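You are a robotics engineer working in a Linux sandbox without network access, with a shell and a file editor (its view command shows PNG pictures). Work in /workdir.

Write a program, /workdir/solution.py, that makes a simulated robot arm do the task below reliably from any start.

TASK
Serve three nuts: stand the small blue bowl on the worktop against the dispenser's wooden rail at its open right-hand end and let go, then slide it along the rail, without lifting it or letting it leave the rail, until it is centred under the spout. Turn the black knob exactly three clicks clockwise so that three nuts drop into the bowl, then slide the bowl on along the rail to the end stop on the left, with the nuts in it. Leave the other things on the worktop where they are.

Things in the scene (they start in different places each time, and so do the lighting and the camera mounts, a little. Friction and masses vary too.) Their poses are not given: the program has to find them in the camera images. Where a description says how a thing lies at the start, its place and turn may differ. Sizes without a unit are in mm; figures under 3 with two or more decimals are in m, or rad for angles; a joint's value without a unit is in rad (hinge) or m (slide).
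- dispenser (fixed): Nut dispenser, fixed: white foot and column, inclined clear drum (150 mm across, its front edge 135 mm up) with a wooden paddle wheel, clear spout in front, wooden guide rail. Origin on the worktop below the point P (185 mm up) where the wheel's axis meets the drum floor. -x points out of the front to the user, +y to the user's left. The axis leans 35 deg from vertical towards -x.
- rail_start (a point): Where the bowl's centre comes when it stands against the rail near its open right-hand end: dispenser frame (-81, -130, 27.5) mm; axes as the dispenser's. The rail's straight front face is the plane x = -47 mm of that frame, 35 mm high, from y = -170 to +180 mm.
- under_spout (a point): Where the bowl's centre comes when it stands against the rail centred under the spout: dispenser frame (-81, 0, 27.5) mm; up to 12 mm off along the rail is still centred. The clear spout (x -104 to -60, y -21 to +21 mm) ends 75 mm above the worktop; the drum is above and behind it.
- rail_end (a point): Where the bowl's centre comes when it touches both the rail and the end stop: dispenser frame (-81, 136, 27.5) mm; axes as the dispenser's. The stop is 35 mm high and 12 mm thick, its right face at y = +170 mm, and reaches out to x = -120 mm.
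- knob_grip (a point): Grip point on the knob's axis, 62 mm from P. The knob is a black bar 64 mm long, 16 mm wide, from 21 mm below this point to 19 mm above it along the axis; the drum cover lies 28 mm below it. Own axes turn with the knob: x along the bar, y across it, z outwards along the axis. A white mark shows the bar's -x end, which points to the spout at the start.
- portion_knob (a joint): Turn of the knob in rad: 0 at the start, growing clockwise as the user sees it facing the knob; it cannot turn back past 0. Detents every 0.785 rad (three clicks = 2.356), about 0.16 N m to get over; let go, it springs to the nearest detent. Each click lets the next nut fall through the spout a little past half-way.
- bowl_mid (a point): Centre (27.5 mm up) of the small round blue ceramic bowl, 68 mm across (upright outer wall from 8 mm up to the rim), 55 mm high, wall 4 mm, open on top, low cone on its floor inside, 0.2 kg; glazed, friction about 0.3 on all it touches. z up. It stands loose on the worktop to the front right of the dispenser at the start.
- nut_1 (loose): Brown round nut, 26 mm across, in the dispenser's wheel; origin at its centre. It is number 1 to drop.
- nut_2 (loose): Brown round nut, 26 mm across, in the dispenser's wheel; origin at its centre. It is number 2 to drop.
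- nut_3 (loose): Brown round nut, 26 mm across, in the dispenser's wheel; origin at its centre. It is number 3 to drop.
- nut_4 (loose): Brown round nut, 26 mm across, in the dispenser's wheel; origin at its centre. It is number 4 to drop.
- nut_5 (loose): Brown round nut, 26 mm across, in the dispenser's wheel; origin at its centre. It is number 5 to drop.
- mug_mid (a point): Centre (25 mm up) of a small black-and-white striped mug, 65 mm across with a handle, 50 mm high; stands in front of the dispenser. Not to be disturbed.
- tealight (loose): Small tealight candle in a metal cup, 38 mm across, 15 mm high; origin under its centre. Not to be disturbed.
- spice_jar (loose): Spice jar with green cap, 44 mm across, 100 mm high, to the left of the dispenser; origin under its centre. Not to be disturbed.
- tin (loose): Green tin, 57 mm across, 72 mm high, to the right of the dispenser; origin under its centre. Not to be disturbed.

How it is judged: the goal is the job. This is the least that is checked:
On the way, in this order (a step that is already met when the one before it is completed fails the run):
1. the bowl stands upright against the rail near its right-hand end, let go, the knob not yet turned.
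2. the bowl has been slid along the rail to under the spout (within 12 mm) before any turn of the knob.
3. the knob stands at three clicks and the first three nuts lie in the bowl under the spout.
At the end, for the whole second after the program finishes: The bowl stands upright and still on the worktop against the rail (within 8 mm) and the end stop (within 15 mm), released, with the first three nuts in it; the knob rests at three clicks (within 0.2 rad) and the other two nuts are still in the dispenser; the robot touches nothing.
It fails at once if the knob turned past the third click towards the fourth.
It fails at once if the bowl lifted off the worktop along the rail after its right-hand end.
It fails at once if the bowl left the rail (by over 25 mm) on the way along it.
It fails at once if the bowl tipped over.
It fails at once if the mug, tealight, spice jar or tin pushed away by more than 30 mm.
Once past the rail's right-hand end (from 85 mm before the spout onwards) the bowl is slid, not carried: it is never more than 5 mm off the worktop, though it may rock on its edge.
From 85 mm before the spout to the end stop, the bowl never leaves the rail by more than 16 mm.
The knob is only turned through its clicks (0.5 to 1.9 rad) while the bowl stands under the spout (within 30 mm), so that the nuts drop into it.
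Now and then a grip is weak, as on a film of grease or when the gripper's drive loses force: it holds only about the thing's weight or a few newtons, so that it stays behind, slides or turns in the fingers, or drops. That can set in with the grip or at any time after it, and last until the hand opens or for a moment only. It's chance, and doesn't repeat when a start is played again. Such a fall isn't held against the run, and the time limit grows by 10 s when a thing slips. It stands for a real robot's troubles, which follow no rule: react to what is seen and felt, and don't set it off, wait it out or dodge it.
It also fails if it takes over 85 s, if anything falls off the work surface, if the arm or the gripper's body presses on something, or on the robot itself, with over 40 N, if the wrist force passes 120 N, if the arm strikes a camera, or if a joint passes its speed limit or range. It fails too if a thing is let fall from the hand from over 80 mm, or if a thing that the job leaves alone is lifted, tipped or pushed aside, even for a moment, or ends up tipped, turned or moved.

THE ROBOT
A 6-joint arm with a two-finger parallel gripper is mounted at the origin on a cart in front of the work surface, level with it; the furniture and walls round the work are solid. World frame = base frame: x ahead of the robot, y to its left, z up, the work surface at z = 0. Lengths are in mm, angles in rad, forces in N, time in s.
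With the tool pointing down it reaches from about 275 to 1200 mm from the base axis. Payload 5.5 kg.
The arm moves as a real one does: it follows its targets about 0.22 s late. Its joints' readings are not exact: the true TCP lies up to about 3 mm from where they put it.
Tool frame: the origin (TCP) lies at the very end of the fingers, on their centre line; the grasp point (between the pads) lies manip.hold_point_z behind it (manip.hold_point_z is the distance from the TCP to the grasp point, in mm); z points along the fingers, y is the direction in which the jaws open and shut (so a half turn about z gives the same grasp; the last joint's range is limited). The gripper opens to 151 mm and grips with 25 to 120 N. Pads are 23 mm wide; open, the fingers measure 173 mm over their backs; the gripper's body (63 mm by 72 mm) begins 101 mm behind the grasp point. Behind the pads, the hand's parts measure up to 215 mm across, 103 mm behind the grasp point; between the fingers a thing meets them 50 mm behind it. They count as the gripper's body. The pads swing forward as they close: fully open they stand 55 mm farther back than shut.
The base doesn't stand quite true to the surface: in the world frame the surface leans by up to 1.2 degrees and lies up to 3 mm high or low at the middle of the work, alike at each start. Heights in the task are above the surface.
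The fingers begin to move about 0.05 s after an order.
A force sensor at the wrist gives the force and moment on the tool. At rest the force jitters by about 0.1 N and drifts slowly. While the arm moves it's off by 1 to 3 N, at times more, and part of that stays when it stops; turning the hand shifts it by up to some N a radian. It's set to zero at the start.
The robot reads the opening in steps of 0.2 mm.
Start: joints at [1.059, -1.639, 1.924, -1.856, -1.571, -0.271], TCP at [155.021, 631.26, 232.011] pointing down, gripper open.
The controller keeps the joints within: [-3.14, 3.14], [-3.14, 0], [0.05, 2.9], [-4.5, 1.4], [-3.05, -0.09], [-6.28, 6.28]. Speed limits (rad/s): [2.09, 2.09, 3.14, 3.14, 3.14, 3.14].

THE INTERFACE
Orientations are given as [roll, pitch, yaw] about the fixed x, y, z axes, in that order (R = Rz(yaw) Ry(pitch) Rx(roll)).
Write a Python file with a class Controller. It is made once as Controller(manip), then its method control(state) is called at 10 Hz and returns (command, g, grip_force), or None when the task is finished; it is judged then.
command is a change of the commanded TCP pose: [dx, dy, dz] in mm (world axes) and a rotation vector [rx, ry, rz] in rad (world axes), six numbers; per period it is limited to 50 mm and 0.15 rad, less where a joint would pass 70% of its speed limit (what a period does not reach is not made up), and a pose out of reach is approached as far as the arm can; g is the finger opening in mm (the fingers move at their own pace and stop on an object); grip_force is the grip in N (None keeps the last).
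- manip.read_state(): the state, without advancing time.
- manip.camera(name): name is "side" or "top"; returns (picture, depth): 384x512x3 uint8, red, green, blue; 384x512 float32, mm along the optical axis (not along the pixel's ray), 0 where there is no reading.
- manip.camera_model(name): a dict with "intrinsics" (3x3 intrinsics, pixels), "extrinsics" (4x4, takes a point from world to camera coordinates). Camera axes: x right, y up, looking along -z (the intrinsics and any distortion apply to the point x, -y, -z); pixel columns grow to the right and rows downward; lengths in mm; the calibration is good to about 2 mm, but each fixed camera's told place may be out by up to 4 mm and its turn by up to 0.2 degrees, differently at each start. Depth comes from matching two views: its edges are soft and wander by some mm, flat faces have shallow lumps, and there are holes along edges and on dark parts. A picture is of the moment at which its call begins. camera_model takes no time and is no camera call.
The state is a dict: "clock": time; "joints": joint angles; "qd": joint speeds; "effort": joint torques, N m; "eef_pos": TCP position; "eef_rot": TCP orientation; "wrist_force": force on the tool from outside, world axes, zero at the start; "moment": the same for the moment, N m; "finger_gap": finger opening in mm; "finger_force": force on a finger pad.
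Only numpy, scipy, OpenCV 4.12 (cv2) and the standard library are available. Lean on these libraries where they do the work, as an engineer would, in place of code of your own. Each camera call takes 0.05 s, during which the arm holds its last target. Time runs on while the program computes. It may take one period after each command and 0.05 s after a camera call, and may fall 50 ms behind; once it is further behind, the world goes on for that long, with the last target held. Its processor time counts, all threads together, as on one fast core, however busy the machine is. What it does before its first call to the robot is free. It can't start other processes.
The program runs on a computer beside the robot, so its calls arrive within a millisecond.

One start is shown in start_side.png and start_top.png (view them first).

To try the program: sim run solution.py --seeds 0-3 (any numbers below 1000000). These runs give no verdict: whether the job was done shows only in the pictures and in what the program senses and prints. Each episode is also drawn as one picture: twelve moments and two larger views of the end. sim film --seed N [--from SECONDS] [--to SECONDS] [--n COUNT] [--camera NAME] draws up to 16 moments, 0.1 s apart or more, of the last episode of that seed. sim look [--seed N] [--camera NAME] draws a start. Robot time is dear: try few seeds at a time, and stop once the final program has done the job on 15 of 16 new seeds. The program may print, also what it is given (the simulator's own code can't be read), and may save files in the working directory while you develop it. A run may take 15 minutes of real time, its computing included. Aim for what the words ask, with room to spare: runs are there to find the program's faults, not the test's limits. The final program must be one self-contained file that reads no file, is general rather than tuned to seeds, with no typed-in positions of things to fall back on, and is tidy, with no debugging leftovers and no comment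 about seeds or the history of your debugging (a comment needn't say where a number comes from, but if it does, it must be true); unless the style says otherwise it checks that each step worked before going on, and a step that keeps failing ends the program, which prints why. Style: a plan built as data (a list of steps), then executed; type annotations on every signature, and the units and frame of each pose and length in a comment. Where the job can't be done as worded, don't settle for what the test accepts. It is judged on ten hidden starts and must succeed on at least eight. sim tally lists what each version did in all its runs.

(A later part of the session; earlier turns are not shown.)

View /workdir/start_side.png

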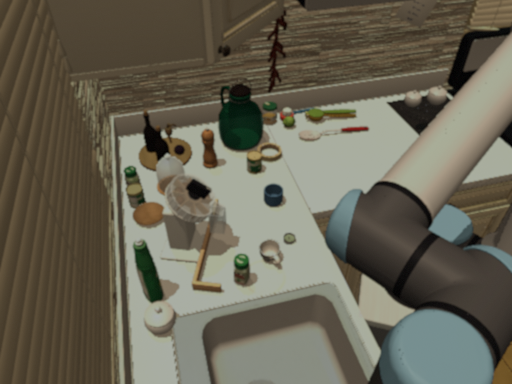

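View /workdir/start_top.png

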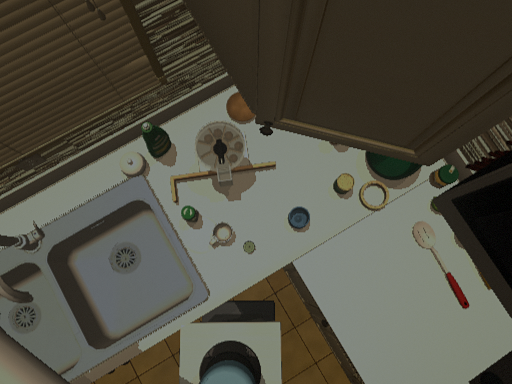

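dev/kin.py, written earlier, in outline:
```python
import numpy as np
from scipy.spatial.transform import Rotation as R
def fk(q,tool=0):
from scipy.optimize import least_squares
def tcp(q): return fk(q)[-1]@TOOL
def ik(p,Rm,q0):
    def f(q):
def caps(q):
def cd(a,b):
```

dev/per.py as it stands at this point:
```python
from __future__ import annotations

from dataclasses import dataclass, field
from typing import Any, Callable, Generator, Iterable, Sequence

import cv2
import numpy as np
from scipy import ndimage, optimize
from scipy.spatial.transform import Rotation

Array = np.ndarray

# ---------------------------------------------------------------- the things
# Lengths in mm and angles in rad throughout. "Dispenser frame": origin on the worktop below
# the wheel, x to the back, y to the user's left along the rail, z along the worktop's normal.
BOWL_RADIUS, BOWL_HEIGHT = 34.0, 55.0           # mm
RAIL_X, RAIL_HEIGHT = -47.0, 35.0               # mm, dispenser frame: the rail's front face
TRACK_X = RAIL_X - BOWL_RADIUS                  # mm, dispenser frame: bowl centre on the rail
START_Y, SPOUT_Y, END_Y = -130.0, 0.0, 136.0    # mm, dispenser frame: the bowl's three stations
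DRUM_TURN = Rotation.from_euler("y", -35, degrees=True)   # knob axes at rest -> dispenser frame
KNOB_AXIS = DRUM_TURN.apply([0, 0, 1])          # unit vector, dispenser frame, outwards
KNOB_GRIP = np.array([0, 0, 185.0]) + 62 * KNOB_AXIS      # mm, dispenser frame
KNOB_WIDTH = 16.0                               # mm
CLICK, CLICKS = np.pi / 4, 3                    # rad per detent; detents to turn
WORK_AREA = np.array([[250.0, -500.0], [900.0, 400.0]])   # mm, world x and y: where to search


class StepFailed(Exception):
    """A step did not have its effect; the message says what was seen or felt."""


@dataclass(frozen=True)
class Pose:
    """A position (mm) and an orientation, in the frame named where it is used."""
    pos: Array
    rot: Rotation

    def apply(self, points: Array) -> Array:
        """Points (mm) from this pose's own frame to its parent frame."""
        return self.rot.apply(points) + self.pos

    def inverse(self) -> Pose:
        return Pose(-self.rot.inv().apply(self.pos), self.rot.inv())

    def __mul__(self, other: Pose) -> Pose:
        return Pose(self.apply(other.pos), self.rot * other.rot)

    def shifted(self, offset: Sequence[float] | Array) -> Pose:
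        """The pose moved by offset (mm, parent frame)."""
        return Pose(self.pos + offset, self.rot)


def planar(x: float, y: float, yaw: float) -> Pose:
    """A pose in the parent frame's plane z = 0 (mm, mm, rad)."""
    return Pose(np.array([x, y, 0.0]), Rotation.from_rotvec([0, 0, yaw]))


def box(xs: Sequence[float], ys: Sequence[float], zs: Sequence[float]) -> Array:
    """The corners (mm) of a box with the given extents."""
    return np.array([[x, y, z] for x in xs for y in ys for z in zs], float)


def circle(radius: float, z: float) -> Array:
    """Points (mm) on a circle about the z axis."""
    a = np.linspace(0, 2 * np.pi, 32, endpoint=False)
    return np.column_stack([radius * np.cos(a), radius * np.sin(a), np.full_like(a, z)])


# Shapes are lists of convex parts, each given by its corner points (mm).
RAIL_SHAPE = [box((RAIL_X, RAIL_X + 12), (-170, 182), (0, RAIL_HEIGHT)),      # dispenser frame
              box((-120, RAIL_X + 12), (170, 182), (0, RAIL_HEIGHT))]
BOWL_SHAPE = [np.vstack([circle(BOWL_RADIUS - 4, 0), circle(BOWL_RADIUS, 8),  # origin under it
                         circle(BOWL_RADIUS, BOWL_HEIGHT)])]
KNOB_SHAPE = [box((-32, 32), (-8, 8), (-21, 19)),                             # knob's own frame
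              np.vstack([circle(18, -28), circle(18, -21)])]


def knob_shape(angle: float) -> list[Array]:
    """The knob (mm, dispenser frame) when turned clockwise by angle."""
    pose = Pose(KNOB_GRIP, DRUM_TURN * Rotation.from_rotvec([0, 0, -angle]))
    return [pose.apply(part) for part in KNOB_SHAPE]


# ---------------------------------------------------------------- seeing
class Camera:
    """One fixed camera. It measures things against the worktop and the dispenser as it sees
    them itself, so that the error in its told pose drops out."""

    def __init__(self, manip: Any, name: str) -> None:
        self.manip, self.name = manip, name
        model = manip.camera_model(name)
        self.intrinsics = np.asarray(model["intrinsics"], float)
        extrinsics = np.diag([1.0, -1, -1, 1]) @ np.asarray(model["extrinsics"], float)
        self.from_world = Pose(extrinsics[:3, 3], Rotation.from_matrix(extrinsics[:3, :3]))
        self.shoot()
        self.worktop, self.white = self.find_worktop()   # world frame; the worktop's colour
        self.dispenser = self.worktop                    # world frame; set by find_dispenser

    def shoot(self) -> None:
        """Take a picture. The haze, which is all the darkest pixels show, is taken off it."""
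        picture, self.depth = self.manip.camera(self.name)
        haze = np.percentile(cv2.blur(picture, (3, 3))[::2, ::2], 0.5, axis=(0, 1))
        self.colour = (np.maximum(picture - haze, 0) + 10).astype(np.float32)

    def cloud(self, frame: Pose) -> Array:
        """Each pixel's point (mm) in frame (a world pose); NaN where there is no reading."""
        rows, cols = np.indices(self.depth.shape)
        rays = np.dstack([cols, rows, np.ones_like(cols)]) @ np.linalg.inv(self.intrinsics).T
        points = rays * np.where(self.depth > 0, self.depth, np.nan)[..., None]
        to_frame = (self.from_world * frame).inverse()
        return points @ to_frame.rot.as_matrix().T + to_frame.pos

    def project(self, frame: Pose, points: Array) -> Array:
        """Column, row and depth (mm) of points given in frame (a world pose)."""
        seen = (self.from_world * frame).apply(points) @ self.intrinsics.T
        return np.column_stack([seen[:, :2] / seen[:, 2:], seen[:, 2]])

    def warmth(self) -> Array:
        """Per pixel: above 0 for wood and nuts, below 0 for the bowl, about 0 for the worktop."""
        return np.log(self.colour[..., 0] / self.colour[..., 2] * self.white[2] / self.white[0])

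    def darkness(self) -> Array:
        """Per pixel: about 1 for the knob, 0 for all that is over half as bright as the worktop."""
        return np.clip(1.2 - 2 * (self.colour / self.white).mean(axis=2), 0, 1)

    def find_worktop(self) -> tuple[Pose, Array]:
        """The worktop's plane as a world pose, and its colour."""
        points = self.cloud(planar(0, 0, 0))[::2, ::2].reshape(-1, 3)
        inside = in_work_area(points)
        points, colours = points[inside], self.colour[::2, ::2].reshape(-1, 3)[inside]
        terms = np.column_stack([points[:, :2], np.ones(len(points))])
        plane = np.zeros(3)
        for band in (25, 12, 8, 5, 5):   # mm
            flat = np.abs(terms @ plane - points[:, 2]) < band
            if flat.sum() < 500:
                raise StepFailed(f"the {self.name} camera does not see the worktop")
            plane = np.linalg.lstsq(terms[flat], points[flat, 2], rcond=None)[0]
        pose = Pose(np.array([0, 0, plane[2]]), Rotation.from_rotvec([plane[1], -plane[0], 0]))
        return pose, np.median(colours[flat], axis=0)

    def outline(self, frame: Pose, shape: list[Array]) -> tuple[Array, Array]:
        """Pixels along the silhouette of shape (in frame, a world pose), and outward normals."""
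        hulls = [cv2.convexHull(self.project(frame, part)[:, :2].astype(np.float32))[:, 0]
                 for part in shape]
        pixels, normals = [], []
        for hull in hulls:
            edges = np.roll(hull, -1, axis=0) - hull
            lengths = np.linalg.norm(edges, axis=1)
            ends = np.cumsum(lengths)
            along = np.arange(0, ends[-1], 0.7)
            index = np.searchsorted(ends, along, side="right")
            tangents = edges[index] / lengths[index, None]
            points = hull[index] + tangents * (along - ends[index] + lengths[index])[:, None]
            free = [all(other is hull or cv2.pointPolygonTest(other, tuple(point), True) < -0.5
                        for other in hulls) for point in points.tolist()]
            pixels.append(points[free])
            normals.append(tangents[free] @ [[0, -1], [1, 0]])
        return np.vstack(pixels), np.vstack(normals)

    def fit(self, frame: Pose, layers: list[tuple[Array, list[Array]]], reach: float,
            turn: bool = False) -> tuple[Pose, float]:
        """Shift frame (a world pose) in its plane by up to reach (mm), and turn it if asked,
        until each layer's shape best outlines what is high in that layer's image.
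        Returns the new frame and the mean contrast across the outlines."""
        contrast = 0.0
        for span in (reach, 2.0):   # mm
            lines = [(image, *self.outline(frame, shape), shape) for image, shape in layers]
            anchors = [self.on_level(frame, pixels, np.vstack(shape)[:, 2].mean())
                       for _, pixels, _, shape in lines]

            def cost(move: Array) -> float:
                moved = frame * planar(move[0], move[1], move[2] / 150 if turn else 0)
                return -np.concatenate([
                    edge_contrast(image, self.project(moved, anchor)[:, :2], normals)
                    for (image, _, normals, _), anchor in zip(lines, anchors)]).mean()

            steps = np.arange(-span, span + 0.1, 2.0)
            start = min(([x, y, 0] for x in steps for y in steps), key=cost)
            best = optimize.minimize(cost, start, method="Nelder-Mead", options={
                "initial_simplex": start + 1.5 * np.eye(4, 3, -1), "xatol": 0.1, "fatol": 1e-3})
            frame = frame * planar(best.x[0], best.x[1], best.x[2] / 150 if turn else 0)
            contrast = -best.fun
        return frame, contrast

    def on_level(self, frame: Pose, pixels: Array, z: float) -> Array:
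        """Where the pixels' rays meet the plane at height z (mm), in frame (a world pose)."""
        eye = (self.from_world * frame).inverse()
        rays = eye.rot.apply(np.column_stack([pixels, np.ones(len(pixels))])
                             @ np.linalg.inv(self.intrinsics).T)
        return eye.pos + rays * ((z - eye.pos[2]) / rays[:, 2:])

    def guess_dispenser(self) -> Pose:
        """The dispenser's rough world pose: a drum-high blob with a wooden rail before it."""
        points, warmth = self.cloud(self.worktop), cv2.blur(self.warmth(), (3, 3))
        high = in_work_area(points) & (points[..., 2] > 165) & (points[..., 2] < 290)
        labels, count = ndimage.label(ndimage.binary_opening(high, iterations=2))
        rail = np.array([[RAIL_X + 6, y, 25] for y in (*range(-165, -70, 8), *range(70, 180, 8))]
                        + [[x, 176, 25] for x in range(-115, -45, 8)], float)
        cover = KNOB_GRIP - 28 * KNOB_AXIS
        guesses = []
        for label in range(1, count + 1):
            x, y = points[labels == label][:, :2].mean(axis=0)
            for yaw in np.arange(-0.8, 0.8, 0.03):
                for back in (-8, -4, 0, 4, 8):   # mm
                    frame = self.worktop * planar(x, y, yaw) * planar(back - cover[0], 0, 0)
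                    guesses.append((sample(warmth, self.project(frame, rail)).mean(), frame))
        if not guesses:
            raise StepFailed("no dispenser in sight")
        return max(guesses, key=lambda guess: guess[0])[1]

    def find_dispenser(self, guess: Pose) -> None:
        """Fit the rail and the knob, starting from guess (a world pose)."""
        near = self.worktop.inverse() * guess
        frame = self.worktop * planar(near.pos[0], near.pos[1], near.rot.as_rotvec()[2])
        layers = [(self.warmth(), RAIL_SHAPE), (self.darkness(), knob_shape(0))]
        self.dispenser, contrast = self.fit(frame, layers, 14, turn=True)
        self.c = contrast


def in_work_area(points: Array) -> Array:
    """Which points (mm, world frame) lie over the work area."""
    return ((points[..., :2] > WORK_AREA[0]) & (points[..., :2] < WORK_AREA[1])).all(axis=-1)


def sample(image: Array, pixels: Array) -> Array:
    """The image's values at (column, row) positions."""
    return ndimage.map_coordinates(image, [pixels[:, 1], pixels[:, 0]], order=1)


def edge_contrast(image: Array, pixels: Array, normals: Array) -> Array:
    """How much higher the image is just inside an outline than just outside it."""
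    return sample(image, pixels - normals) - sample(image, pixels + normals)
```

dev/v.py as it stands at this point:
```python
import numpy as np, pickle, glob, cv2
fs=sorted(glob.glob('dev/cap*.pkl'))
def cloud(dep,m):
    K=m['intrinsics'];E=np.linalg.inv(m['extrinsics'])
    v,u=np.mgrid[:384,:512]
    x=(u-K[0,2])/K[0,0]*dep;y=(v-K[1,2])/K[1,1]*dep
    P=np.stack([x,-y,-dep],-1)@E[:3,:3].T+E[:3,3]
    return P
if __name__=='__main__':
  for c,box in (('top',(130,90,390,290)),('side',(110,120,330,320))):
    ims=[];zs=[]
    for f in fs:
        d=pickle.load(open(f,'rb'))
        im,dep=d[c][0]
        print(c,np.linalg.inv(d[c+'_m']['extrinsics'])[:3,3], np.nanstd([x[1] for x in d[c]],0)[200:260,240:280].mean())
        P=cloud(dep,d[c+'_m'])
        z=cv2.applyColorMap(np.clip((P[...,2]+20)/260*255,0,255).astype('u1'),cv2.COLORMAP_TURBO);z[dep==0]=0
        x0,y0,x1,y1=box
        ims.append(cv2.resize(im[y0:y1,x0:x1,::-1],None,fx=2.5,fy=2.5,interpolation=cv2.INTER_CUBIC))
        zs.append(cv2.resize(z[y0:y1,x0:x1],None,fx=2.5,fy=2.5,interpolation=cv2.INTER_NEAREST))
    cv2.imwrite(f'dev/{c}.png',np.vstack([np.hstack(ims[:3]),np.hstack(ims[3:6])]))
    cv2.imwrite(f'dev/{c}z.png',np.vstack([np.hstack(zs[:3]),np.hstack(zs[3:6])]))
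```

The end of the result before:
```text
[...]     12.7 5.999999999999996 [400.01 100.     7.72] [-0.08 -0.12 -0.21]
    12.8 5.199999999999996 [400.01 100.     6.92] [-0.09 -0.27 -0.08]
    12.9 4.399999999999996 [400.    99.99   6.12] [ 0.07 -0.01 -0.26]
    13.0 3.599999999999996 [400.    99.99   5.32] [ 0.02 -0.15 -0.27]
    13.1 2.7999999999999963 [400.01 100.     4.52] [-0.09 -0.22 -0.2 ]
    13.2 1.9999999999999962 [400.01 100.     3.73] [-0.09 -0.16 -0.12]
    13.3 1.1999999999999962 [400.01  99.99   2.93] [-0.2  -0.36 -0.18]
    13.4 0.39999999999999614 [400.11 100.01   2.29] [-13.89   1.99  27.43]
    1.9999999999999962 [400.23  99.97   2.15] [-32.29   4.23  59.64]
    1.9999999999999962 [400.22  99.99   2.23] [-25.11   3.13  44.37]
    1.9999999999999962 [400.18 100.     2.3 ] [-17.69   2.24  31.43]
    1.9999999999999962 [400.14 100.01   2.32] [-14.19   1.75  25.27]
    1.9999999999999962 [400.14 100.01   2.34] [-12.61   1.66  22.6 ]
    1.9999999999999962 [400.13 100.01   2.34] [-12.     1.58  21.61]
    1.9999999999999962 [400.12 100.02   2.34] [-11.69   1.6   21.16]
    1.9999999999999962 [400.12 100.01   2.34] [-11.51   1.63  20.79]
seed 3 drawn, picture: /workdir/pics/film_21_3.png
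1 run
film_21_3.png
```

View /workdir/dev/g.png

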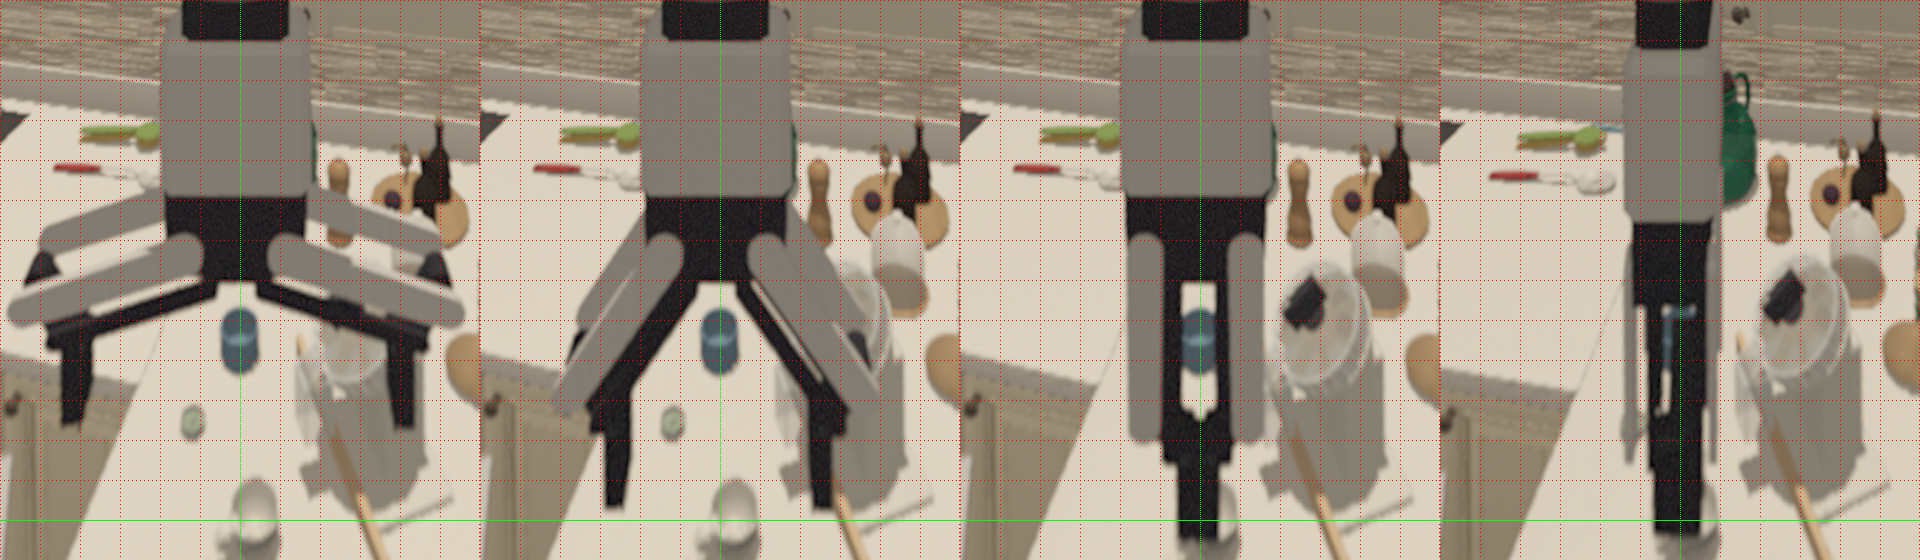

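```bash
cd /workdir; cat > dev/k3.py <<'E'
from kin import *
np.set_printoptions(precision=2,suppress=True)
base=R.from_euler('xyz',[np.pi,0,0])
for dx,dy,yaw in [(528,-117,-8.5),(550,-127,7.7),(585,-45,5),(589,-24,-4),(545,-70,-8),(510,-130,-8),(550,-40,-9)]:
  print(dx,dy,yaw)
  for b,g in [(20,0),(25,0),(30,0),(35,0),(30,15),(35,15),(35,30)]:
        Z=R.from_euler('z',yaw,degrees=True)
        Rm=(Z*R.from_euler('y',-b,degrees=True)*R.from_euler('x',g,degrees=True)*base).as_matrix()
        q=np.array([-.9,-1.9,2.6,-2.3,-1.57,-.9]);o=[]
        for y in (-190,-50,0,50,95):
            p=np.array([dx,dy,0])+Z.apply([-106,y,26])
            q,c=ik(p,Rm,q)
            s=selfclear(q);P=fk(q);o.append('%4.0f %s q3 %.2f r5 %3.0f|'%(s[0],s[1][:2]+s[2],q[2],np.hypot(*P[5][:2,3])))
        print('  ',b,g,*o)
E
python3 dev/k3.py; cat > dev/v5.py <<'E'
from v import *
for f in fs[:3]:
  d=pickle.load(open(f,'rb'))
  for c in ('top','side'):
    P=cloud(d[c][0][1],d[c+'_m'])[d[c][0][1]>0]
    for n,(x0,x1,y0,y1) in dict(knob=(550,590,-140,-70),door=(500,600,-420,-160),right=(250,450,-560,-420),ring=(440,580,-500,-400)).items():
        k=(P[:,0]>x0)&(P[:,0]<x1)&(P[:,1]>y0)&(P[:,1]<y1)&(P[:,2]>300)
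        if k.sum()>20: print(c,n,np.percentile(P[k,2],[0.5,2,10]).round())
E
python3 dev/v5.py
```

```text
528 -117 -8.5
   20 0   88 fow3 q3 2.65 r5 374|   80 baw1 q3 2.74 r5 310|   70 baw1 q3 2.76 r5 299|   66 baw1 q3 2.77 r5 297|   69 baw1 q3 2.76 r5 303|
   25 0   87 fow3 q3 2.70 r5 349|   45 baw1 q3 2.80 r5 279|   33 baw1 q3 2.82 r5 268|   28 baw1 q3 2.83 r5 265|   29 baw1 q3 2.83 r5 271|
   30 0   80 baw1 q3 2.75 r5 326|   13 baw1 q3 2.86 r5 250|   -1 baw1 q3 2.88 r5 237|   -9 baw1 q3 2.89 r5 234|  -10 baw1 q3 2.90 r5 241|
   35 0   53 baw1 q3 2.79 r5 306|  -11 baw1 q3 2.89 r5 223|  -23 baw1 q3 2.91 r5 208|  -36 baw1 q3 2.94 r5 205|  -46 baw1 q3 2.96 r5 213|
   30 15   86 fow3 q3 2.59 r5 409|   78 baw1 q3 2.75 r5 307|   53 baw1 q3 2.79 r5 279|   32 baw1 q3 2.82 r5 257|   17 baw1 q3 2.85 r5 245|
   35 15   86 fow3 q3 2.63 r5 393|   54 baw1 q3 2.79 r5 286|   30 baw1 q3 2.82 r5 255|   12 baw1 q3 2.85 r5 231|   -1 baw1 q3 2.88 r5 217|
   35 30   86 fow3 q3 2.45 r5 488|   85 fow3 q3 2.65 r5 371|   85 fow3 q3 2.71 r5 334|   69 baw1 q3 2.76 r5 301|   44 baw1 q3 2.80 r5 275|
550 -127 7.7
   20 0   87 fow3 q3 2.47 r5 483|   88 fow3 q3 2.64 r5 379|   88 fow3 q3 2.68 r5 348|   88 fow3 q3 2.72 r5 322|   78 baw1 q3 2.75 r5 304|
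   25 0   87 fow3 q3 2.51 r5 465|   87 fow3 q3 2.69 r5 356|   86 baw1 q3 2.73 r5 323|   62 baw1 q3 2.77 r5 294|   44 baw1 q3 2.80 r5 274|
   30 0   86 fow3 q3 2.55 r5 449|   86 fow3 q3 2.73 r5 334|   57 baw1 q3 2.78 r5 299|   32 baw1 q3 2.82 r5 268|   15 baw1 q3 2.85 r5 246|
   35 0   86 fow3 q3 2.59 r5 435|   64 baw1 q3 2.78 r5 316|   32 baw1 q3 2.83 r5 278|    8 baw1 q3 2.86 r5 244|   -4 baw1 q3 2.88 r5 220|
   30 15   86 fow3 q3 2.37 r5 544|   86 fow3 q3 2.57 r5 421|   86 fow3 q3 2.63 r5 380|   86 fow3 q3 2.69 r5 341|   83 baw1 q3 2.74 r5 309|
   35 15   86 fow3 q3 2.39 r5 532|   86 fow3 q3 2.60 r5 406|   86 fow3 q3 2.67 r5 363|   86 fow3 q3 2.73 r5 323|   62 baw1 q3 2.77 r5 289|
   35 30   86 fow3 q3 2.20 r5 630|   86 fow3 q3 2.43 r5 502|   86 fow3 q3 2.50 r5 458|   86 fow3 q3 2.58 r5 415|   86 fow3 q3 2.64 r5 378|
585 -45 5
   20 0   88 fow3 q3 2.54 r5 441|   88 fow3 q3 2.66 r5 367|   88 fow3 q3 2.69 r5 350|   88 fow3 q3 2.71 r5 339|   89 fow3 q3 2.72 r5 336|
   25 0   87 fow3 q3 2.60 r5 417|   87 fow3 q3 2.73 r5 337|   75 baw1 q3 2.76 r5 319|   63 baw1 q3 2.78 r5 308|   58 baw1 q3 2.78 r5 304|
   30 0   86 fow3 q3 2.65 r5 395|   57 baw1 q3 2.79 r5 310|   37 baw1 q3 2.82 r5 290|   23 baw1 q3 2.84 r5 277|   17 baw1 q3 2.85 r5 273|
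   35 0   86 fow3 q3 2.70 r5 376|   22 baw1 q3 2.85 r5 284|    0 baw1 q3 2.88 r5 262|  -16 baw1 q3 2.91 r5 248|  -24 baw1 q3 2.92 r5 244|
   30 15   86 fow3 q3 2.49 r5 479|   86 fow3 q3 2.66 r5 375|   86 fow3 q3 2.71 r5 344|   74 baw1 q3 2.76 r5 317|   53 baw1 q3 2.79 r5 299|
   35 15   85 fow3 q3 2.52 r5 463|   85 fow3 q3 2.71 r5 354|   72 baw1 q3 2.76 r5 321|   43 baw1 q3 2.81 r5 293|   21 baw1 q3 2.84 r5 272|
   35 30   85 fow3 q3 2.34 r5 558|   85 fow3 q3 2.55 r5 441|   85 fow3 q3 2.61 r5 403|   85 fow3 q3 2.68 r5 368|   85 fow3 q3 2.73 r5 340|
589 -24 -4
   20 0   88 fow3 q3 2.63 r5 387|   88 fow3 q3 2.70 r5 348|   89 fow3 q3 2.70 r5 347|   89 fow3 q3 2.69 r5 353|   89 fow3 q3 2.68 r5 364|
   25 0   87 fow3 q3 2.69 r5 359|   70 baw1 q3 2.77 r5 316|   67 baw1 q3 2.77 r5 315|   72 baw1 q3 2.76 r5 322|   83 baw1 q3 2.75 r5 334|
   30 0   78 baw1 q3 2.75 r5 332|   29 baw1 q3 2.83 r5 286|   26 baw1 q3 2.84 r5 284|   31 baw1 q3 2.83 r5 292|   44 shw2 q3 2.81 r5 305|
   35 0   44 baw1 q3 2.81 r5 308|  -11 baw1 q3 2.90 r5 256|  -16 baw1 q3 2.91 r5 255|  -10 baw1 q3 2.91 r5 263|    4 shw2 q3 2.88 r5 278|
   30 15   86 fow3 q3 2.62 r5 401|   73 baw1 q3 2.76 r5 321|   53 baw1 q3 2.79 r5 303|   38 baw1 q3 2.82 r5 293|   31 baw1 q3 2.83 r5 291|
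   35 15   85 fow3 q3 2.67 r5 381|   41 baw1 q3 2.81 r5 295|   18 baw1 q3 2.85 r5 276|    0 baw1 q3 2.88 r5 265|   -9 baw1 q3 2.90 r5 262|
   35 30   85 fow3 q3 2.50 r5 469|   85 fow3 q3 2.68 r5 368|   85 fow3 q3 2.74 r5 338|   58 baw1 q3 2.79 r5 314|   34 baw1 q3 2.83 r5 298|
545 -70 -8
   20 0   88 fow3 q3 2.67 r5 358|   78 baw1 q3 2.75 r5 310|   74 baw1 q3 2.75 r5 307|   76 baw1 q3 2.75 r5 312|   85 baw1 q3 2.74 r5 323|
   25 0   87 fow3 q3 2.73 r5 330|   40 baw1 q3 2.81 r5 278|   35 baw1 q3 2.82 r5 275|   37 baw1 q3 2.82 r5 281|   46 baw1 q3 2.81 r5 293|
   30 0   59 baw1 q3 2.78 r5 305|    4 baw1 q3 2.87 r5 248|   -4 baw1 q3 2.89 r5 244|   -4 baw1 q3 2.89 r5 250|    6 baw1 q3 2.87 r5 264|
   35 0   29 baw1 q3 2.83 r5 282|  -25 baw1 q3 2.92 r5 219|  -37 baw1 q3 2.94 r5 215|  -43 baw1 q3 2.95 r5 222|  -35 baw1 q3 2.95 r5 237|
   30 15   86 fow3 q3 2.64 r5 381|   59 baw1 q3 2.78 r5 291|   37 baw1 q3 2.81 r5 269|   20 baw1 q3 2.84 r5 255|    7 baw1 q3 2.87 r5 251|
   35 15   85 fow3 q3 2.68 r5 363|   34 baw1 q3 2.82 r5 266|   13 baw1 q3 2.85 r5 243|   -5 baw1 q3 2.88 r5 227|  -21 baw1 q3 2.91 r5 222|
   35 30   86 fow3 q3 2.51 r5 455|   85 fow3 q3 2.70 r5 345|   77 baw1 q3 2.75 r5 312|   47 baw1 q3 2.80 r5 284|   24 baw1 q3 2.84 r5 264|
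510 -130 -8
   20 0   88 fow3 q3 2.64 r5 374|   76 baw1 q3 2.75 r5 301|   63 baw1 q3 2.77 r5 287|   56 baw1 q3 2.78 r5 281|   55 baw1 q3 2.78 r5 283|
   25 0   87 fow3 q3 2.69 r5 351|   43 baw1 q3 2.80 r5 271|   29 baw1 q3 2.83 r5 255|   20 baw1 q3 2.84 r5 249|   17 baw1 q3 2.85 r5 251|
   30 0   85 baw1 q3 2.74 r5 330|   15 baw1 q3 2.85 r5 243|    2 baw1 q3 2.87 r5 225|   -9 baw1 q3 2.89 r5 218|  -17 baw1 q3 2.90 r5 221|
   35 0   61 baw1 q3 2.78 r5 311|   -1 baw1 q3 2.88 r5 217|   -4 baw1 q3 2.88 r5 197|  -11 baw1 q3 2.90 r5 188|  -32 baw1 q3 2.93 r5 192|
   30 15   86 fow3 q3 2.58 r5 417|   84 baw1 q3 2.74 r5 308|   58 baw1 q3 2.78 r5 276|   38 baw1 q3 2.81 r5 250|   23 baw1 q3 2.83 r5 234|
   35 15   86 fow3 q3 2.61 r5 402|   63 baw1 q3 2.77 r5 288|   38 baw1 q3 2.81 r5 254|   11 shgrip q3 2.83 r5 225|   -8 shgrip q3 2.85 r5 207|
   35 30   86 fow3 q3 2.43 r5 498|   86 fow3 q3 2.63 r5 377|   86 fow3 q3 2.70 r5 338|   62 shgrip q3 2.75 r5 301|   36 shgrip q3 2.79 r5 273|
550 -40 -9
   20 0   88 fow3 q3 2.70 r5 339|   74 baw1 q3 2.75 r5 307|   75 baw1 q3 2.75 r5 311|   84 baw1 q3 2.74 r5 322|   90 fow3 q3 2.72 r5 338|
   25 0   72 baw1 q3 2.76 r5 310|   35 baw1 q3 2.82 r5 275|   36 baw1 q3 2.82 r5 279|   44 baw1 q3 2.81 r5 291|   60 baw1 q3 2.78 r5 309|
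   30 0   38 baw1 q3 2.81 r5 283|   -3 baw1 q3 2.88 r5 244|   -5 baw1 q3 2.89 r5 248|    4 baw1 q3 2.88 r5 262|   22 baw1 q3 2.85 r5 282|
   35 0    8 baw1 q3 2.86 r5 258|  -35 baw1 q3 2.94 r5 215|  -43 baw1 q3 2.95 r5 220|  -37 baw1 q3 2.95 r5 235|  -17 baw1 q3 2.92 r5 257|
   30 15   86 fow3 q3 2.69 r5 352|   41 baw1 q3 2.81 r5 273|   23 baw1 q3 2.84 r5 257|    8 baw1 q3 2.86 r5 251|    1 baw1 q3 2.88 r5 254|
   35 15   85 fow3 q3 2.73 r5 332|   17 baw1 q3 2.85 r5 247|   -1 baw1 q3 2.88 r5 230|  -19 baw1 q3 2.91 r5 223|  -34 baw1 q3 2.94 r5 226|
   35 30   85 fow3 q3 2.57 r5 422|   83 baw1 q3 2.74 r5 318|   53 baw1 q3 2.79 r5 289|   27 baw1 q3 2.83 r5 266|    5 baw1 q3 2.87 r5 252|
top knob [566. 578. 608.]
top door [587. 612. 690.]
top right [569. 594. 619.]
top ring [535. 589. 657.]
side knob [585. 587. 592.]
side door [560. 570. 586.]
side right [570. 571. 582.]
side ring [560. 561. 574.]
top knob [571. 586. 603.]
top door [578. 605. 687.]
top right [561. 590. 618.]
top ring [565. 595. 667.]
side knob [585. 585. 594.]
side door [562. 572. 586.]
side right [570. 577. 584.]
side ring [538. 551. 570.]
top knob [574. 593. 702.]
top door [584. 607. 693.]
top right [557. 590. 619.]
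top ring [558. 591. 659.]
side knob [577. 584. 596.]
side door [556. 571. 589.]
side right [567. 572. 586.]
side ring [518. 527. 571.]
```

```bash
cd /workdir; python3 - <<'E'
s=open('dev/per.py').read()
a=s.index('    def warmth(');b=s.index('    def find_worktop')
s=s[:a]+'''    def warmth(self, floor: float = 0.0) -> Array:
        """Red against blue, per pixel: positive on wood and nuts, negative on the bowl, about 0
        on the worktop. With floor 0 shade makes no difference; a higher floor keeps edges true."""
        red, blue = (self.colour[..., i] / self.white[i] + floor for i in (0, 2))
        return (1 + floor) * np.log(red / blue)

    def darkness(self) -> Array:
        """Per pixel: about 1 on black, 0 on the lit worktop."""
        return np.clip(DK[0] - DK[1]*(self.colour / self.white).mean(axis=2), 0, 1)

'''+s[b:]
a=s.index('    def outline(');b=s.index('    def guess_dispenser')
s=s[:a]+'''    def outline(self, shape: list[Array]) -> tuple[Array, Array]:
        """Points (mm, dispenser frame) along the silhouette of shape (same frame), and the
        silhouette's outward normals (pixels) there."""
        corners = [self.project(self.dispenser, part)[:, :2].astype(np.float32) for part in shape]
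        orders = [cv2.convexHull(pixels, returnPoints=False)[:, 0] for pixels in corners]
        hulls = [pixels[order] for pixels, order in zip(corners, orders)]
        points, normals = [], []
        for part, order, hull in zip(shape, orders, hulls):
            edges = np.roll(hull, -1, axis=0) - hull
            lengths = np.linalg.norm(edges, axis=1)
            knots = np.concatenate([[0], np.cumsum(lengths)])
            along = np.arange(0, knots[-1], 0.7)
            line = interpolate.make_interp_spline(knots, part[[*order, order[0]]], k=1)(along)
            free = [all(other is hull or cv2.pointPolygonTest(other, pixel, True) < -0.5
                        for other in hulls)
                    for pixel in self.project(self.dispenser, line)[:, :2].tolist()]
            tangents = (edges / lengths[:, None])[np.searchsorted(knots, along, "right") - 1]
            points.append(line[free])
            normals.append(tangents[free] @ [[0, -1], [1, 0]])
        return np.vstack(points), np.vstack(normals)

    def contrast(self, image: Array, shape: list[Array], moves: Array) -> Array:
        """How much higher image is just inside the outline of shape (mm, dispenser frame) than
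        just outside it: one row per small move (x, y, z in mm, yaw), a column per outline point."""
        points, normals = self.outline(shape)
        pixels = self.project(self.dispenser, points)[:, :2]
        slopes = [self.project(self.dispenser, points + step)[:, :2] - pixels
                  for step in (*np.eye(3), np.cross([0, 0, 0.01], points))]
        moved = pixels + np.tensordot(moves * [1, 1, 1, 100], slopes, axes=1)
        return sample(image, moved - normals) - sample(image, moved + normals)

'''+s[b:]
a=s.index('    def find_dispenser')
s=s[:a]+'''    def find_dispenser(self, guess: Pose) -> None:
        """Fit the rail and the knob, starting from guess (a world pose)."""
        near = self.worktop.inverse() * guess
        self.dispenser = self.worktop * planar(*near.pos[:2], near.rot.as_rotvec()[2])
        cues = [Cue(self, self.warmth(FL[0]), RAIL_SHAPE), Cue(self, self.darkness(), knob_shape(0))]
        move, contrast = fit(cues, (16, 16, 0, 0.04))
        self.dispenser = self.dispenser * planar(move[0], move[1], move[3])
        self.c = contrast

FL=[1];DK=[1,1]
@dataclass(frozen=True)
class Cue:
    """A shape (mm, dispenser frame) that should outline what is high in a camera's image."""
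    camera: Camera
    image: Array
    shape: list[Array]


def fit(cues: list[Cue], reach: Sequence[float]) -> tuple[Array, float]:
    """The move (x, y, z in mm, yaw; dispenser frame) within reach that fits the cues best,
    and the mean contrast across their outlines then."""
    best, span = np.zeros(4), np.array(reach, float)
    for _ in range(3):
        axes = [np.unique(np.linspace(-s, s, 13)) for s in span]
        moves = best + np.stack(np.meshgrid(*axes), axis=-1).reshape(-1, 4)
        scores = np.hstack([cue.camera.contrast(cue.image, cue.shape, moves)
                            for cue in cues]).mean(axis=1)
        best, span = moves[scores.argmax()], span / 4
    return best, float(scores.max())


def in_work_area(points: Array) -> Array:
    """Which points (mm, world frame) lie over the work area."""
    return ((points[..., :2] > WORK_AREA[0]) & (points[..., :2] < WORK_AREA[1])).all(axis=-1)


def sample(image: Array, pixels: Array) -> Array:
    """The image's values at a table of (column, row) positions."""
    return cv2.remap(image.astype(np.float32), pixels.astype(np.float32), None, cv2.INTER_LINEAR)
'''
s=s.replace("import ndimage, optimize","import interpolate, ndimage").replace("sample(warmth, self.project(frame, rail))","sample(warmth, self.project(frame, rail)[None, :, :2])")
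open('dev/per.py','w').write(s)
E
cat > dev/t2.py <<'E'
from per import *
import pickle,glob,time
np.set_printoptions(precision=2,suppress=True,linewidth=200)
class M:
    def __init__(s,d): s.d=d
    def camera(s,n): return s.d[n][0]
    def camera_model(s,n): return s.d[n+'_m']
S=[]
for f in sorted(glob.glob('dev/cap*.pkl')):
    m=M(pickle.load(open(f,'rb')));top,side=Camera(m,'top'),Camera(m,'side');S.append((top,side,top.guess_dispenser()))
for fl,dk in [(0.3,(1,1)),(1,(1,1)),(5,(1,1)),(1,(1.2,2)),(1,(1.1,1.5))]:
  FL[0]=fl;DK[:]=dk;rows=[];t=time.time()
  for top,side,g in S:
    top.find_dispenser(g);side.find_dispenser(top.dispenser);o=[];bw=[]
    for c in (top,side):
        a,ca=fit([Cue(c,c.warmth(fl),RAIL_SHAPE)],(4,4,0,.01));b,cb=fit([Cue(c,c.darkness(),knob_shape(0))],(6,6,0,0))
        o+=[*(a-b)[:2]]
        if c is top:
            P=c.cloud(c.dispenser);bl=(c.warmth()<-0.25)&(P[...,2]<70)&(P[...,2]>-15)&(P[...,0]<0)&(P[...,1]<0)&(P[...,1]>-400)&(P[...,0]>-400)
            p=np.r_[np.median(P[ndimage.binary_opening(bl,iterations=2)][:,:2],0),0]
        bw.append([fit([Cue(c,np.maximum(-c.warmth(f2),0),[BOWL_SHAPE[0]+p])],(12,12,0,0)) for f2 in (0.5,5)])
    rows.append(o+[*(bw[1][0][0]-bw[0][0][0])[:2],*(bw[1][1][0]-bw[0][1][0])[:2],np.degrees((side.dispenser.rot*top.dispenser.rot.inv()).as_rotvec()[2]),top.c,side.c,bw[0][1][1],bw[1][1][1]])
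  r=np.array(rows);print(fl,dk,(time.time()-t)/20);print(r.mean(0));print(r.std(0));print(r.min(0));print(r.max(0))
E
python3 dev/t2.py
```

```text
0.3 (1, 1) 0.27526416778564455
[-0.55 -0.41 -0.49 -0.59  0.28 -6.56 -0.16 -5.78 -0.    0.31  0.21  0.2   0.09]
[1.08 0.73 1.16 1.5  1.55 2.55 1.34 2.15 0.32 0.05 0.02 0.04 0.02]
[ -3.5   -1.94  -2.19  -2.67  -3.25 -12.25  -3.25 -10.    -0.7    0.24   0.16   0.12   0.05]
[ 0.92  1.    1.81  2.04  3.12 -1.5   2.38 -1.38  0.41  0.4   0.24  0.27  0.14]
1 (1, 1) 0.27477089166641233
[-0.78 -0.39 -0.96 -0.33 -0.06 -6.51 -0.66 -5.7   0.13  0.27  0.19  0.2   0.09]
[1.16 0.71 0.98 1.39 1.67 2.53 1.29 2.28 0.31 0.04 0.02 0.04 0.02]
[ -4.02  -1.85  -2.5   -2.15  -3.88 -11.62  -3.5  -11.    -0.5    0.21   0.15   0.12   0.05]
[ 0.85  1.12  0.87  2.46  2.62 -0.62  1.62 -0.88  0.67  0.34  0.22  0.27  0.14]
5 (1, 1) 0.27873276472091674
[-0.93 -0.4  -1.14 -0.25 -0.37 -6.31 -0.96 -5.52  0.2   0.24  0.17  0.2   0.09]
[1.21 0.67 0.97 1.3  1.69 2.43 1.23 2.2  0.33 0.03 0.01 0.04 0.02]
[ -4.04  -1.44  -2.88  -2.33  -4.62 -11.25  -4.12 -10.12  -0.5    0.19   0.14   0.12   0.05]
[ 0.81  1.    0.92  2.29  2.38 -0.62  1.25 -0.75  0.91  0.3   0.2   0.27  0.14]
1 (1.2, 2) 0.2782347321510315
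[-0.88 -0.43 -0.94 -1.48 -0.26 -7.03 -0.84 -6.23  0.16  0.33  0.22  0.2   0.09]
[1.07 0.67 0.92 1.76 1.75 2.54 1.34 2.25 0.33 0.04 0.02 0.04 0.02]
[ -3.54  -1.71  -2.58  -4.    -4.62 -11.75  -4.   -10.75  -0.55   0.25   0.16   0.12   0.05]
[ 0.69  0.79  0.33  2.27  2.88 -1.75  1.62 -2.12  0.69  0.4   0.26  0.27  0.14]
1 (1.1, 1.5) 0.279387378692627
[-0.76 -0.44 -1.28 -1.04 -0.39 -6.71 -0.97 -6.01  0.16  0.3   0.21  0.2   0.09]
[1.15 0.69 1.   1.61 1.8  2.46 1.35 2.28 0.33 0.04 0.02 0.04 0.02]
[ -3.92  -1.77  -2.83  -3.12  -5.   -12.    -4.25 -11.38  -0.5    0.24   0.17   0.12   0.05]
[ 0.85  0.85  0.79  1.62  2.75 -1.88  2.   -2.    0.69  0.38  0.24  0.27  0.14]
```

```bash
cd /workdir; cat > dev/t3.py <<'E'
exec(open('dev/t2.py').read().split('for fl,dk')[0])
FL[0]=0.3;prof={}
for top,side,g in S:
    top.find_dispenser(g);side.find_dispenser(top.dispenser);c=top
    P=c.cloud(c.dispenser);bl=(c.warmth()<-0.25)&(P[...,2]<70)&(P[...,2]>-15)&(P[...,0]<0)&(P[...,1]<0)&(P[...,1]>-400)&(P[...,0]>-400)
    p=np.r_[np.median(P[ndimage.binary_opening(bl,iterations=2)][:,:2],0),0]
    p=p+fit([Cue(c,np.maximum(-c.warmth(1),0),[BOWL_SHAPE[0]+p])],(12,12,0,0))[0][:3]
    for c in (top,side):
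      for on,sh in (('bowl',[BOWL_SHAPE[0]+p]),('knob',knob_shape(0)),('stop',RAIL_SHAPE[1:])):
        pts,n=c.outline(sh);px=c.project(c.dispenser,pts)[:,:2];d=np.arange(-2,2.01,.25)
        for nm,im in (('dark',c.darkness()),('w.3',np.abs(c.warmth(.3))),('w5',np.abs(c.warmth(5)))):
            if on=='knob' and nm!='dark' or on=='stop' and nm=='dark': continue
            g=sample(im,px+(d[:,None,None]-1)*n)-sample(im,px+(d[:,None,None]+1)*n)
            prof.setdefault((c.name,on,nm),[]).append([d[g[:,n@v>.8].mean(1).argmax()] for v in ([0,-1],[0,1],[-1,0],[1,0])])
for k,v in prof.items(): print(k,'up down left right',np.mean(v,0),np.std(v,0))
E
python3 dev/t3.py
```

```text
('top', 'bowl', 'dark') up down left right [-0.99  0.44  0.54 -0.99] [0.33 0.44 0.46 0.44]
('top', 'bowl', 'w.3') up down left right [-0.51 -0.46 -0.86 -0.33] [0.15 0.51 0.33 0.16]
('top', 'bowl', 'w5') up down left right [-0.33 -0.62 -1.02 -0.21] [0.16 0.58 0.37 0.16]
('top', 'knob', 'dark') up down left right [-0.33 -0.64  0.14  0.03] [0.34 0.26 0.15 0.13]
('top', 'stop', 'w.3') up down left right [-0.51 -0.66 -0.39 -0.39] [0.29 0.53 0.18 0.5 ]
('top', 'stop', 'w5') up down left right [-0.47 -0.82 -0.38 -0.99] [0.31 0.81 0.2  0.74]
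('side', 'bowl', 'dark') up down left right [-0.65 -0.46 -0.99 -0.09] [0.32 0.37 0.35 0.35]
('side', 'bowl', 'w.3') up down left right [-0.68 -1.38 -1.71 -0.64] [0.34 1.03 0.3  0.3 ]
('side', 'bowl', 'w5') up down left right [-0.34 -0.76 -1.59 -0.49] [0.35 1.55 0.35 0.29]
('side', 'knob', 'dark') up down left right [-1.61 -0.14 -0.26 -0.89] [0.61 0.36 0.23 0.46]
('side', 'stop', 'w.3') up down left right [-0.17 -1.43 -1.57 -0.59] [0.2  0.57 0.4  0.36]
('side', 'stop', 'w5') up down left right [-0.12 -1.16 -1.45 -0.45] [0.22 0.59 0.4  0.36]
/workdir/dev/t3.py:14: RuntimeWarning: Mean of empty slice.
  prof.setdefault((c.name,on,nm),[]).append([d[g[:,n@v>.8].mean(1).argmax()] for v in ([0,-1],[0,1],[-1,0],[1,0])])
numpy/_core/_methods.py:136: RuntimeWarning: invalid value encountered in divide
  ret = um.true_divide(
```

```bash
cd /workdir; cat > dev/t4.py <<'E'
import pickle,glob,cv2,numpy as np
np.set_printoptions(precision=4,suppress=True,linewidth=200)
fs=sorted(glob.glob('dev/cap*.pkl'))
for f in fs[:5]:
  d=pickle.load(open(f,'rb'))
  for c in ('top','side'):
    im=d[c][0][0].astype('f4');hp=lambda a:a-cv2.GaussianBlur(a,(0,0),2)
    o=[]
    for k in (0,2):
        w=np.eye(2,3,dtype='f4');_,w=cv2.findTransformECC(hp(im[...,1].copy()),hp(im[...,k].copy()),w,cv2.MOTION_AFFINE,(3,50,1e-5),None,1)
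        o+=[w[0,0]-1,w[1,1]-1,*(w@[256,192,1]-[256,192])]
    print(c,np.array(o))
T=[]
for f in fs[:4]:
  d=pickle.load(open(f,'rb'));from per import *
  im=d['side'][0][0];s=cv2.blur(im[...,2].astype('f4')/(im[...,0]+10.),(9,9))[150:260,230:330];v,u=np.unravel_index(s.argmax(),s.shape);v+=150;u+=230
  if f==fs[0]: print(im[v+3,u-14:u+14].T,im[v-18:v+16,u].T,sep='\n')
E
python3 dev/t4.py
```

```text
top [ 0.     -0.0001 -0.      0.0036 -0.      0.0001  0.0105  0.0047]
side [ 0.      0.      0.0101  0.0159 -0.     -0.0001 -0.016  -0.0092]
top [-0.     -0.0001  0.0084 -0.0056 -0.0001  0.0001  0.003   0.0021]
side [ 0.      0.0001  0.0081  0.0129 -0.     -0.0001 -0.0121 -0.0097]
top [-0.0001  0.      0.0008 -0.0009 -0.      0.0001 -0.      0.0003]
side [ 0.0001  0.0001  0.0138  0.0195 -0.     -0.0002 -0.0141 -0.0219]
top [-0.0001 -0.      0.0035  0.0064 -0.      0.0001  0.0151  0.0031]
side [-0.      0.0001  0.0088  0.0126 -0.     -0.0002 -0.0126 -0.0154]
top [-0.     -0.      0.0096 -0.0127 -0.0001  0.0001  0.0077  0.0095]
side [ 0.0001  0.0001 -0.0014  0.0169 -0.0001 -0.0001 -0.0163 -0.0142]
[[190 190 189 177 140  77  30  26  28  27  29  27  30  29  28  29  31  29  29  30  30  27  34  92 159 187 191 190]
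 [175 175 173 162 126  71  37  35  37  37  38  37  39  38  39  38  41  40  40  41  39  38  42  86 145 172 176 175]
 [150 149 148 138 106  63  40  41  43  42  42  42  44  43  42  43  46  44  45  46  45  43  45  75 123 147 150 150]]
[[190 190 190 189 174 129  66  29  29  29  30  29  28  29  34  49  67  70  59  37  28  28  28  30  30  30  27  32  68 130 173 189 191 190]
 [174 174 174 173 161 124  71  40  39  39  40  39  39  39  45  65  87  92  78  50  38  39  38  40  39  40  38  40  64 117 157 173 175 175]
 [149 149 149 149 140 112  72  45  44  43  45  44  44  44  51  73  96 101  87  57  43  42  43  44  44  43  43  44  57  99 133 148 150 150]]
```

```bash
cd /workdir; python3 - <<'E'
s=open('dev/per.py').read()
s=s.replace('''        """Take a picture. The haze, which is all the darkest pixels show, is taken off it."""
        picture, self.depth = self.manip.camera(self.name)
        haze = np.percentile(cv2.blur(picture, (3, 3))[::2, ::2], 0.5, axis=(0, 1))
        self.colour = (np.maximum(picture - haze, 0) + 10).astype(np.float32)
''','''        """Take a picture, as linear light: in that, blurred edges stay where they belong."""
        picture, self.depth = self.manip.camera(self.name)
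        self.colour = ((np.arange(256, dtype=np.float32) / 255) ** 2.2)[picture]
''')
s=s.replace("floor: float = 0.0","floor: float = 0.02").replace("return (1 + floor) * np.log","return (0.45 + floor) * np.log")
s=s.replace("np.clip(DK[0] - DK[1]*(self.colour / self.white).mean(axis=2), 0, 1)","1-np.minimum((self.colour / self.white).mean(axis=2), 1.2)**DK[0]")
s=s.replace("moves: Array) -> Array:","moves: Array, inset=0) -> Array:").replace("moved = pixels + np","moved = pixels - inset*normals + np").replace("    shape: list[Array]\n","    shape: list[Array]\n    inset: float=0\n").replace("cue.shape, moves)","cue.shape, moves, cue.inset)").replace("RAIL_SHAPE), Cue","RAIL_SHAPE,FL[1]), Cue").replace("FL=[1]","FL=[1,0]")
open('dev/per.py','w').write(s)
s=open('dev/t2.py').read()
s=s.replace("[(0.3,(1,1)),(1,(1,1)),(5,(1,1)),(1,(1.2,2)),(1,(1.1,1.5))]","[((.02,0.5),(1,)),((.1,0.3),(1,)),((.3,0.),(1,)),((.3,0.3),(1,)),((2,0.),(1,)),((.1,.3),(.7,))]").replace("FL[0]=fl","FL[:]=fl").replace("c.warmth(fl),RAIL_SHAPE","c.warmth(fl[0]),RAIL_SHAPE,fl[1]").replace("c.warmth()<-0.25","c.warmth()<-0.15")
s=s.replace("[BOWL_SHAPE[0]+p])],(12,12,0,0)) for f2 in (0.5,5)","[BOWL_SHAPE[0]+p],i2)],(12,12,0,0)) for f2,i2 in ((0.02,1.0 if c is side else .6),(.15,.7 if c is side else .4))")
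open('dev/t2.py','w').write(s)
E
python3 dev/t2.py
```

```text
(0.02, 0.5) (1,) 0.23154643774032593
[ 0.21 -0.25 -0.21 -1.98 -0.57 -1.29 -1.06 -2.06  0.02  0.39  0.25  0.31  0.16]
[0.4  0.44 0.85 1.53 0.93 1.52 1.03 1.59 0.25 0.05 0.03 0.06 0.05]
[-0.44 -1.19 -1.88 -4.6  -2.38 -3.75 -3.5  -4.38 -0.53  0.31  0.18  0.2   0.09]
[1.   0.58 1.19 1.1  1.38 1.12 0.88 0.5  0.48 0.46 0.29 0.4  0.29]
(0.1, 0.3) (1,) 0.22887003421783447
[ 0.43  0.02 -0.68 -1.   -0.57 -1.49 -1.07 -2.29  0.18  0.32  0.22  0.31  0.16]
[0.64 0.57 0.77 1.47 1.16 1.56 1.3  1.71 0.3  0.04 0.02 0.06 0.05]
[-0.42 -1.02 -2.06 -3.21 -2.38 -4.   -3.38 -5.   -0.55  0.26  0.17  0.2   0.09]
[2.35 1.06 0.65 1.69 2.   1.62 1.38 0.62 0.69 0.4  0.26 0.4  0.29]
(0.3, 0.0) (1,) 0.23000023365020753
[-1.36 -0.59 -1.32  0.12 -1.81 -2.32 -2.24 -3.06  0.22  0.26  0.19  0.31  0.16]
[1.27 0.72 0.98 1.29 1.12 1.68 1.05 1.77 0.3  0.03 0.02 0.06 0.05]
[-4.35 -1.88 -3.17 -1.77 -4.38 -4.88 -4.38 -5.88 -0.5   0.22  0.16  0.2   0.09]
[ 1.02  0.6   0.94  2.6   0.    0.5  -0.12  0.12  0.79  0.34  0.24  0.4   0.29]
(0.3, 0.3) (1,) 0.22902040481567382
[ 1.22  0.35 -0.9  -0.71 -0.51 -1.04 -1.01 -1.81  0.36  0.28  0.2   0.31  0.16]
[1.68 0.77 0.85 1.44 1.59 1.79 1.73 1.96 0.39 0.04 0.02 0.06 0.05]
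[-0.73 -0.98 -2.5  -2.9  -3.38 -4.25 -4.38 -5.25 -0.31  0.24  0.17  0.2   0.09]
[5.6  2.4  0.67 1.85 4.5  2.12 4.   2.12 1.7  0.37 0.25 0.4  0.29]
(2, 0.0) (1,) 0.23218607902526855
[-0.73 -0.6  -1.45  0.26 -1.62 -1.98 -2.14 -2.69  0.38  0.25  0.19  0.31  0.16]
[2.62 1.02 1.33 1.27 2.03 1.68 1.88 1.78 0.43 0.03 0.02 0.06 0.05]
[-5.15 -2.   -3.5  -1.65 -3.62 -5.38 -3.88 -6.12 -0.29  0.2   0.16  0.2   0.09]
[8.   1.69 3.1  2.52 6.12 0.5  4.88 0.62 1.76 0.32 0.23 0.4  0.29]
(0.1, 0.3) (0.7,) 0.24725260734558105
[ 0.43  0.08 -0.72 -1.23 -0.7  -1.57 -1.22 -2.36  0.21  0.33  0.22  0.31  0.16]
[0.65 0.6  0.8  1.46 1.19 1.6  1.36 1.74 0.3  0.04 0.02 0.06 0.05]
[-0.54 -1.02 -2.08 -3.58 -2.88 -4.25 -4.   -5.25 -0.46  0.27  0.17  0.2   0.09]
[2.29 1.   0.79 1.5  2.   1.25 1.38 0.38 0.79 0.42 0.27 0.4  0.29]
```

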